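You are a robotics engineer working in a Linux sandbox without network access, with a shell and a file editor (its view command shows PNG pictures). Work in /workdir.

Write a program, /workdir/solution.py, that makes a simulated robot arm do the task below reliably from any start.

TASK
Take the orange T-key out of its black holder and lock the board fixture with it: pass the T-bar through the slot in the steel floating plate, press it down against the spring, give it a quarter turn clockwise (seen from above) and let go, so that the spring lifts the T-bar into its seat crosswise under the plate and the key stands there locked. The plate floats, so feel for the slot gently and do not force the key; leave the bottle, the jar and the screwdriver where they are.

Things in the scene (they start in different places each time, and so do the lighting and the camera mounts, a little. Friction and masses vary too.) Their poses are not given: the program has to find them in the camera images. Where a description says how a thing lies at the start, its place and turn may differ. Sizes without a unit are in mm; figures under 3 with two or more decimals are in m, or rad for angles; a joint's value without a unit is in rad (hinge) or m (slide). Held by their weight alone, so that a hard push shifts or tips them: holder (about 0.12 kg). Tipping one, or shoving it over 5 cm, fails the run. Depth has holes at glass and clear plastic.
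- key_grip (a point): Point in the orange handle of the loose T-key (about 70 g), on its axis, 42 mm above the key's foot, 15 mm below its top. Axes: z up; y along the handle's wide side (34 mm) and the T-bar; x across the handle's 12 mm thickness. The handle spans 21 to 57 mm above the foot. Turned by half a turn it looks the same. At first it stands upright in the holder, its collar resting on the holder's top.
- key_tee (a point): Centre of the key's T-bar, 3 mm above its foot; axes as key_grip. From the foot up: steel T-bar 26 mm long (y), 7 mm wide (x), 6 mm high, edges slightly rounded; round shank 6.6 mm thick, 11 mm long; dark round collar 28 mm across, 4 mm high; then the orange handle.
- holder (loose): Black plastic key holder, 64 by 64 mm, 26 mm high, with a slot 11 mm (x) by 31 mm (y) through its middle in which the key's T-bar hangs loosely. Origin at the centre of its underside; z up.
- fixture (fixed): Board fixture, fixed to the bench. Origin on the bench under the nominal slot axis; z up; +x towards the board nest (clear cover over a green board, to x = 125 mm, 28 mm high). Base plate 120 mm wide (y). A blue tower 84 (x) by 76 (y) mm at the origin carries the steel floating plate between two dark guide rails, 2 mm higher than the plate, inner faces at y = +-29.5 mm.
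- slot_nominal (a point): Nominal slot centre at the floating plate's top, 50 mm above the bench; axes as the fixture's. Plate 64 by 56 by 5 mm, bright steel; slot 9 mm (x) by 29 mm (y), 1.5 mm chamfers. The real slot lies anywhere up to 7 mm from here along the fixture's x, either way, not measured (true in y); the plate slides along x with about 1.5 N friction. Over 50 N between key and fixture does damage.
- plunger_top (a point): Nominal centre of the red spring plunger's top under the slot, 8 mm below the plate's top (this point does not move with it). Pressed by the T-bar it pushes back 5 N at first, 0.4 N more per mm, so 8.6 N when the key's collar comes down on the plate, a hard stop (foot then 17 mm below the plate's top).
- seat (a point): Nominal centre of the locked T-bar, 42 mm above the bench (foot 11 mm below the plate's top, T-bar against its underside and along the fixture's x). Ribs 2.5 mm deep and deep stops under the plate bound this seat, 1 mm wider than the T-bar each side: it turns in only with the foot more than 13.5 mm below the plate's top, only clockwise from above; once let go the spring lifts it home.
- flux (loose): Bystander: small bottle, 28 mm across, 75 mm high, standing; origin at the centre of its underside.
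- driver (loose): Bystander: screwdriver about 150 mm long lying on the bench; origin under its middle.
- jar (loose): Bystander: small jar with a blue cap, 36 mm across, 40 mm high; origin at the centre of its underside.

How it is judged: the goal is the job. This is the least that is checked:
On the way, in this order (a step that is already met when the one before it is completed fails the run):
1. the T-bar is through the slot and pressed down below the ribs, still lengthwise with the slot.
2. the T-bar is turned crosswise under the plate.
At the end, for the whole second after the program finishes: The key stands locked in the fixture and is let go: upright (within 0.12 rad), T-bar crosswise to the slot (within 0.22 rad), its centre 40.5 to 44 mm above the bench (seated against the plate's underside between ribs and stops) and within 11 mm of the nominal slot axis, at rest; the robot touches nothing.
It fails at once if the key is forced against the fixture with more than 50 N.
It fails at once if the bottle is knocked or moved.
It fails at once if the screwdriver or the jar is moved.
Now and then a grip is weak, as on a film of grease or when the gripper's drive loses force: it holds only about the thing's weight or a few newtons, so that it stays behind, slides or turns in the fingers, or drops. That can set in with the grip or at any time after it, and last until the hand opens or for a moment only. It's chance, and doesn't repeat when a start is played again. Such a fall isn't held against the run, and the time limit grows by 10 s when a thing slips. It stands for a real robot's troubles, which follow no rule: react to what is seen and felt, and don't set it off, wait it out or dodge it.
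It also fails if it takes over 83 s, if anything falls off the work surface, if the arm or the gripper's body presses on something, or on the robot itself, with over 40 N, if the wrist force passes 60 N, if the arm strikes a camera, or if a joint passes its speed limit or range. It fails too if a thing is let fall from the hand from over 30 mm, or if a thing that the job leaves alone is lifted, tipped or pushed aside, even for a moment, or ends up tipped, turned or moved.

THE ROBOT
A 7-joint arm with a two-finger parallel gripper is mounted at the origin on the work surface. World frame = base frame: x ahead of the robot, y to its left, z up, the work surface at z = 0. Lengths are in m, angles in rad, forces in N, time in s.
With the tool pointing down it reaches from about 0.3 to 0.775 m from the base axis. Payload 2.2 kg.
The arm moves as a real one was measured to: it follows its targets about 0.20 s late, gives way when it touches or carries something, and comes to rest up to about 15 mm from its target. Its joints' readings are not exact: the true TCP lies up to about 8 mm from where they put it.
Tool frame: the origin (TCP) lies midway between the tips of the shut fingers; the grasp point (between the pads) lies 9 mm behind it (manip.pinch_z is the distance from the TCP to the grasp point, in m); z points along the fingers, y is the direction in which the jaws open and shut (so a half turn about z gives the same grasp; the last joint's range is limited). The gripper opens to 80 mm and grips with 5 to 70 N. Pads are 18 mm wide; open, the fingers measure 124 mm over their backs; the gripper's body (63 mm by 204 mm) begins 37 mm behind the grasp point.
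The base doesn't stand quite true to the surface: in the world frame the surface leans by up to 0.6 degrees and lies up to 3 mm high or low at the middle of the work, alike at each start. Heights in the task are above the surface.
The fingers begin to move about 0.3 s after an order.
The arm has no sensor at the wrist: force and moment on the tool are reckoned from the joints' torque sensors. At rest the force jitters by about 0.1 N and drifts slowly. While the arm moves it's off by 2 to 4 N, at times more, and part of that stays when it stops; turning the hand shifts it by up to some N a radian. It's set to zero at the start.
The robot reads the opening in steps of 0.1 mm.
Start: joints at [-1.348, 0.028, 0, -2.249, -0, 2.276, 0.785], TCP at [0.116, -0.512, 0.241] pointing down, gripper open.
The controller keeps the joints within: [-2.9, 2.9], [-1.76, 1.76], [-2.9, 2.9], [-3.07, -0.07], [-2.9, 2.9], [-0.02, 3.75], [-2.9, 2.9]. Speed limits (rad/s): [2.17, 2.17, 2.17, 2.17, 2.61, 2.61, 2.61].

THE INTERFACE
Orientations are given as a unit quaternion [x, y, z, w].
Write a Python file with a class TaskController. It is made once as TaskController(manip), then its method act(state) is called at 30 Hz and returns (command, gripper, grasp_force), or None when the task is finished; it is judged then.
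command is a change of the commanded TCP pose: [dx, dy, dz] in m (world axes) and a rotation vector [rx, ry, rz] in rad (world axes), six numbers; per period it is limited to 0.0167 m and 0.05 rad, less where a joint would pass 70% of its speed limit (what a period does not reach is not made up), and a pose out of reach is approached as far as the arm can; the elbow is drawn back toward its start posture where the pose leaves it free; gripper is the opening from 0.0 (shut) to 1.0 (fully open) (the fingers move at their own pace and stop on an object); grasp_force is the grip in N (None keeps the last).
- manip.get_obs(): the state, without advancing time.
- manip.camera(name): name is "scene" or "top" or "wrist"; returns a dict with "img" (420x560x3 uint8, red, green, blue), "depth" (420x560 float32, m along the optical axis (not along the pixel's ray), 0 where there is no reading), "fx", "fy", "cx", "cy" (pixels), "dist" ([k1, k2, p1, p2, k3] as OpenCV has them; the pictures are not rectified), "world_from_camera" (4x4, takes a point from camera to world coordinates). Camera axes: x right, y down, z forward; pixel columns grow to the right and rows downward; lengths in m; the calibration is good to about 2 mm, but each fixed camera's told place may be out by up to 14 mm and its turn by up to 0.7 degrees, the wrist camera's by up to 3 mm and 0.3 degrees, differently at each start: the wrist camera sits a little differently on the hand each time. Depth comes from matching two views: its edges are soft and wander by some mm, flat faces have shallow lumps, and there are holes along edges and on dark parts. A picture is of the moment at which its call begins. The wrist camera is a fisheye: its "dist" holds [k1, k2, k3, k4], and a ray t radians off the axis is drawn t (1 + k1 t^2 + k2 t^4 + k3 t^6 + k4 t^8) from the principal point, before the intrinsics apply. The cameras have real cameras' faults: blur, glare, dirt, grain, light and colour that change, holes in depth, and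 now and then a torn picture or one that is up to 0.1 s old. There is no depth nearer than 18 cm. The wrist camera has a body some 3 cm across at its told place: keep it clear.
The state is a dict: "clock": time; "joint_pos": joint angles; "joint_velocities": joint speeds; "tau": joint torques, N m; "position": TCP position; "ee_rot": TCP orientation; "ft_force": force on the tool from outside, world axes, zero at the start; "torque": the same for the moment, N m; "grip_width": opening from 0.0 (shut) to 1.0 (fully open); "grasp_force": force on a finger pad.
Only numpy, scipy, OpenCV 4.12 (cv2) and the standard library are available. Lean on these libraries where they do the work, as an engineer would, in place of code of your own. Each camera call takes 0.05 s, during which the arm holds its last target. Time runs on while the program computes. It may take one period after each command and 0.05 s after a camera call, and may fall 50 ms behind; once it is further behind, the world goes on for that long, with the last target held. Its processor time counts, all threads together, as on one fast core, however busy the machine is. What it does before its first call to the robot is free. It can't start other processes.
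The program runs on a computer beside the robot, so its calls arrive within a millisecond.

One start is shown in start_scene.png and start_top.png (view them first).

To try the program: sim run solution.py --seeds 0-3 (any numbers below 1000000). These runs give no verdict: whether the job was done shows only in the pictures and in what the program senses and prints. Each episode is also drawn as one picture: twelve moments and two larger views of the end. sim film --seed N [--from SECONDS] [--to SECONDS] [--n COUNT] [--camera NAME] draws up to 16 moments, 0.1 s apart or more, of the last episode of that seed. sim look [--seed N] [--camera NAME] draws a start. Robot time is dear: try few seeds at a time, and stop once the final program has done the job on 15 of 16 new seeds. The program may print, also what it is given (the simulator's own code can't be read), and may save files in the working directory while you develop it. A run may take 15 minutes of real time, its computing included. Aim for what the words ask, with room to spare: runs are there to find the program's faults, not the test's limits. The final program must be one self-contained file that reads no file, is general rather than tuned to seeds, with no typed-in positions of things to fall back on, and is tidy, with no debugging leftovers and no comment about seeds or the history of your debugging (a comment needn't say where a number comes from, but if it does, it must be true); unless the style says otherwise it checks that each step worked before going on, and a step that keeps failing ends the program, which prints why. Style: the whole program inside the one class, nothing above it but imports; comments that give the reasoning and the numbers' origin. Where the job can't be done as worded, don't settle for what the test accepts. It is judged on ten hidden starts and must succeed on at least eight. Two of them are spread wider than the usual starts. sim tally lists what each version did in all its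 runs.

View /workdir/start_scene.png

View /workdir/start_top.png

```bash
cd /workdir; ls -la; sim --help; sim run --help; sim look --help; sim film --help; nproc; python3 -V
```

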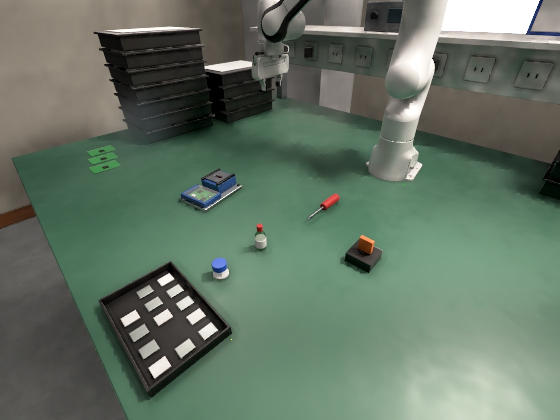

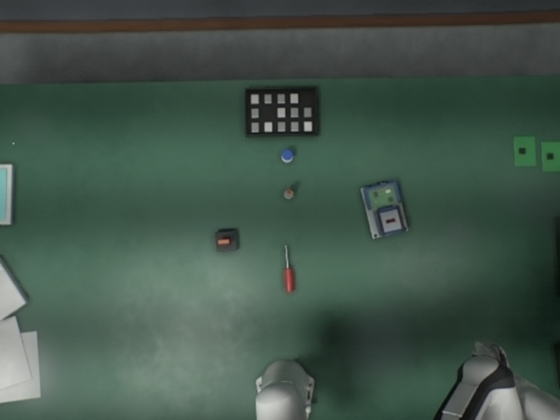

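```text
total 484
drwxr-xr-x  3 agent agent   4096 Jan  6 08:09 .
drwxr-xr-x 23 root  root    4096 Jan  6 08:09 ..
drwxr-xr-x  2 agent agent   4096 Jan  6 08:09 pics
-rw-r--r--  1 agent agent 259299 Jan  1  1970 start_scene.png
-rw-r--r--  1 agent agent 218642 Jan  1  1970 start_top.png
usage: sim [-h] {run,look,film,tally} ...

positional arguments:
  {run,look,film,tally}

options:
  -h, --help            show this help message and exit
usage: sim run [-h] [--seeds SEEDS] [--film] program

positional arguments:
  program

options:
  -h, --help     show this help message and exit
  --seeds SEEDS
  --film
usage: sim look [-h] [--seed SEED] [--camera CAMERA]

options:
  -h, --help       show this help message and exit
  --seed SEED
  --camera CAMERA
usage: sim film [-h] [--seed SEED] [--from START] [--to STOP] [--n N]
                [--camera CAMERA]

options:
  -h, --help       show this help message and exit
  --seed SEED
  --from START
  --to STOP
  --n N
  --camera CAMERA
4
Python 3.13.15
```

```bash
cd /workdir; for s in 1 2 3 4 5 6; do sim look --seed $s --camera top; done; sim look --seed 1 --camera wrist; ls pics; sim tally
```

```text
picture: /workdir/pics/look_1.png
picture: /workdir/pics/look_2.png
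picture: /workdir/pics/look_3.png
picture: /workdir/pics/look_4.png
picture: /workdir/pics/look_5.png
picture: /workdir/pics/look_6.png
picture: /workdir/pics/look_7.png
look_1.png
look_2.png
look_3.png
look_4.png
look_5.png
look_6.png
look_7.png
no runs yet
```

```bash
cd /workdir; python3 -c "
import cv2,numpy as np
ims=[cv2.imread(f'pics/look_{i}.png') for i in range(1,7)]
print(ims[0].shape)
cv2.imwrite('m.png',np.vstack([np.hstack(ims[:3]),np.hstack(ims[3:])]))"
```

View /workdir/m.png

View /workdir/pics/look_7.png

```text
(420, 560, 3)
```

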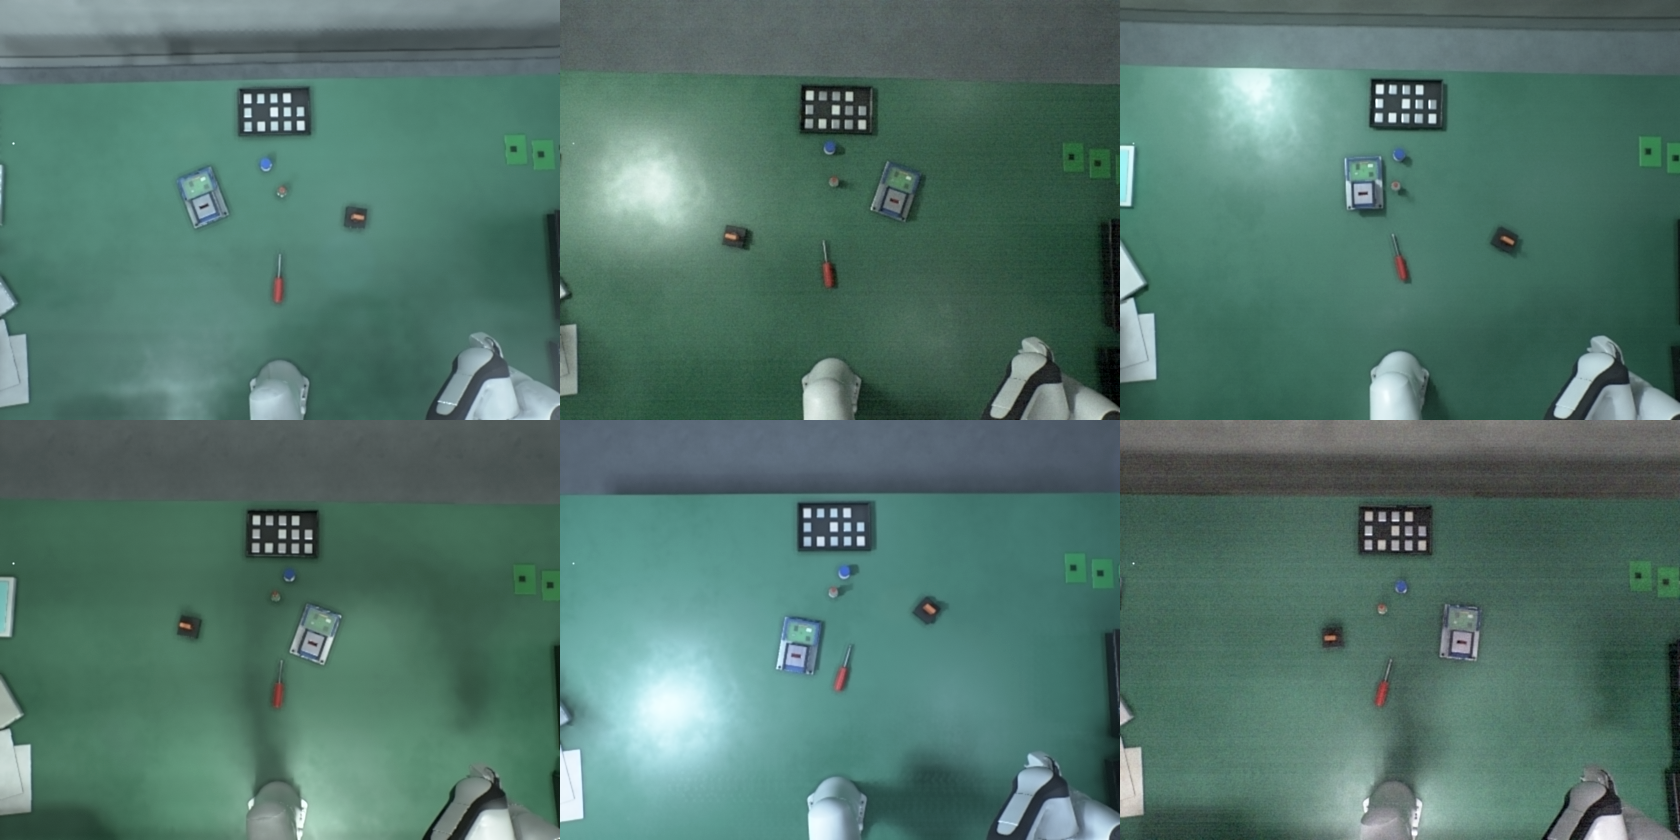

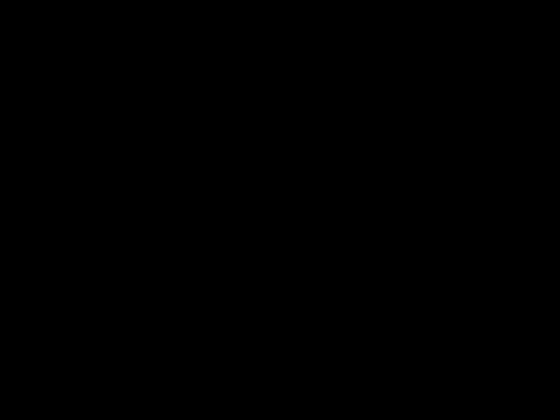

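```bash
cd /workdir; mkdir -p d; cat > p0.py <<'E'
import numpy as np, pickle, time, os
class TaskController:
    def __init__(s, manip):
        s.m=manip; s.n=0
    def act(s, st):
        s.n+=1
        if s.n<3: return np.zeros(6),1.0,None
        d={c:s.m.camera(c) for c in ('top','scene','wrist')}
        d['st']=st
        k=len([f for f in os.listdir('d') if f.startswith('start')])
        pickle.dump(d,open(f'd/start{k}.pkl','wb'))
        print(st, s.m.pinch_z, [a for a in dir(s.m) if not a.startswith('_')])
        for c in ('top','scene','wrist'):
            print(c,{k:v for k,v in d[c].items() if k not in('img','depth')}, d[c]['img'].mean())
        return None
E
time sim run p0.py --seeds 1; ls d pics
```

```text
seed 1: ran (1.52 s)
  peaks (forces smoothed over 0.04 s; joint_speed as a share of its limit): {'wrist_N': 0.06, 'joint_speed': 0.0}
  printed:
    {'clock': 0.0667, 'joint_pos': array([-1.34809910e+00,  2.91506472e-02,  9.97783258e-05, -2.24863846e+00,
            1.13400001e-06,  2.27619267e+00,  7.85400658e-01]), 'joint_velocities': array([ 0.0012962 , -0.00068273, -0.00024236, -0.00135828, -0.00151975,
           -0.00030915, -0.00151329]), 'tau': array([ 1.05133791e-01, -2.93869360e+01,  1.36038837e-01,  2.09897272e+01,
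            4.73864808e-01,  2.29512523e+00,  2.32355723e-02]), 'position': array([ 0.11597598, -0.51190216,  0.24041994]), 'ee_rot': array([ 7.81330038e-01, -6.24117564e-01, -6.22497671e-04, -4.99653146e-04]), 'ft_force': array([ 0.017046  , -0.01156547, -0.0088256 ]), 'torque': array([ 0.00475056, -0.00265277, -0.00035777]), 'grasp_force': 0.0, 'grip_width': 1.000136645962733} 0.0088 ['MotionError', 'camera', 'get_obs', 'pinch_z']
    top {'fx': 374.24333333333334, 'fy': 374.24333333333334, 'cx': 279.5, 'cy': 209.5, 'dist': array([-0.05,  0.06,  0.  ,  0.  ,  0.  ]), 'world_from_camera': array([[-1.98880176e-02, -9.96985033e-01,  7.50020705e-02,
             4.50023457e-01],
           [-9.99784215e-01,  2.02817537e-02,  4.49159411e-03,
             7.90059215e-04],
           [-5.99922562e-03, -7.48965573e-02, -9.97173262e-01,
             1.22011366e+00],
           [ 0.00000000e+00,  0.00000000e+00,  0.00000000e+00,
             1.00000000e+00]])} 109.77650651927438
    scene {'fx': 286.9611111111111, 'fy': 286.9611111111111, 'cx': 279.5, 'cy': 209.5, 'dist': array([-0.0058,  0.0002,  0.    ,  0.    ,  0.    ]), 'world_from_camera': array([[-0.71832607,  0.42790846, -0.54854536,  0.9344407 ],
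           [ 0.69564754,  0.45205634, -0.55831852,  0.40827816],
           [ 0.00906419, -0.78264897, -0.62239732,  0.49454341],
           [ 0.        ,  0.        ,  0.        ,  1.        ]])} 112.92520549886622
    wrist {'fx': 370.475, 'fy': 371.40833333333336, 'cx': 279.5, 'cy': 209.5, 'dist': array([ 0.36997,  1.08953, -2.08584,  0.91086]), 'world_from_camera': array([[-9.75153679e-01, -2.08954719e-01, -7.35746455e-02,
             1.20426614e-01],
           [-2.21528760e-01,  9.20634378e-01,  3.21492380e-01,
            -5.84619193e-01],
           [ 5.57998061e-04,  3.29803377e-01, -9.44049480e-01,
             3.32155031e-01],
           [ 0.00000000e+00,  0.00000000e+00,  0.00000000e+00,
             1.00000000e+00]])} 0.0
seed 1 drawn, picture: /workdir/pics/film_1_1.png
1 run
d:
start0.pkl

pics:
film_1_1.png
look_1.png
look_2.png
look_3.png
look_4.png
look_5.png
look_6.png
look_7.png

real	0m3.242s
user	0m0.025s
sys	0m0.004s
```

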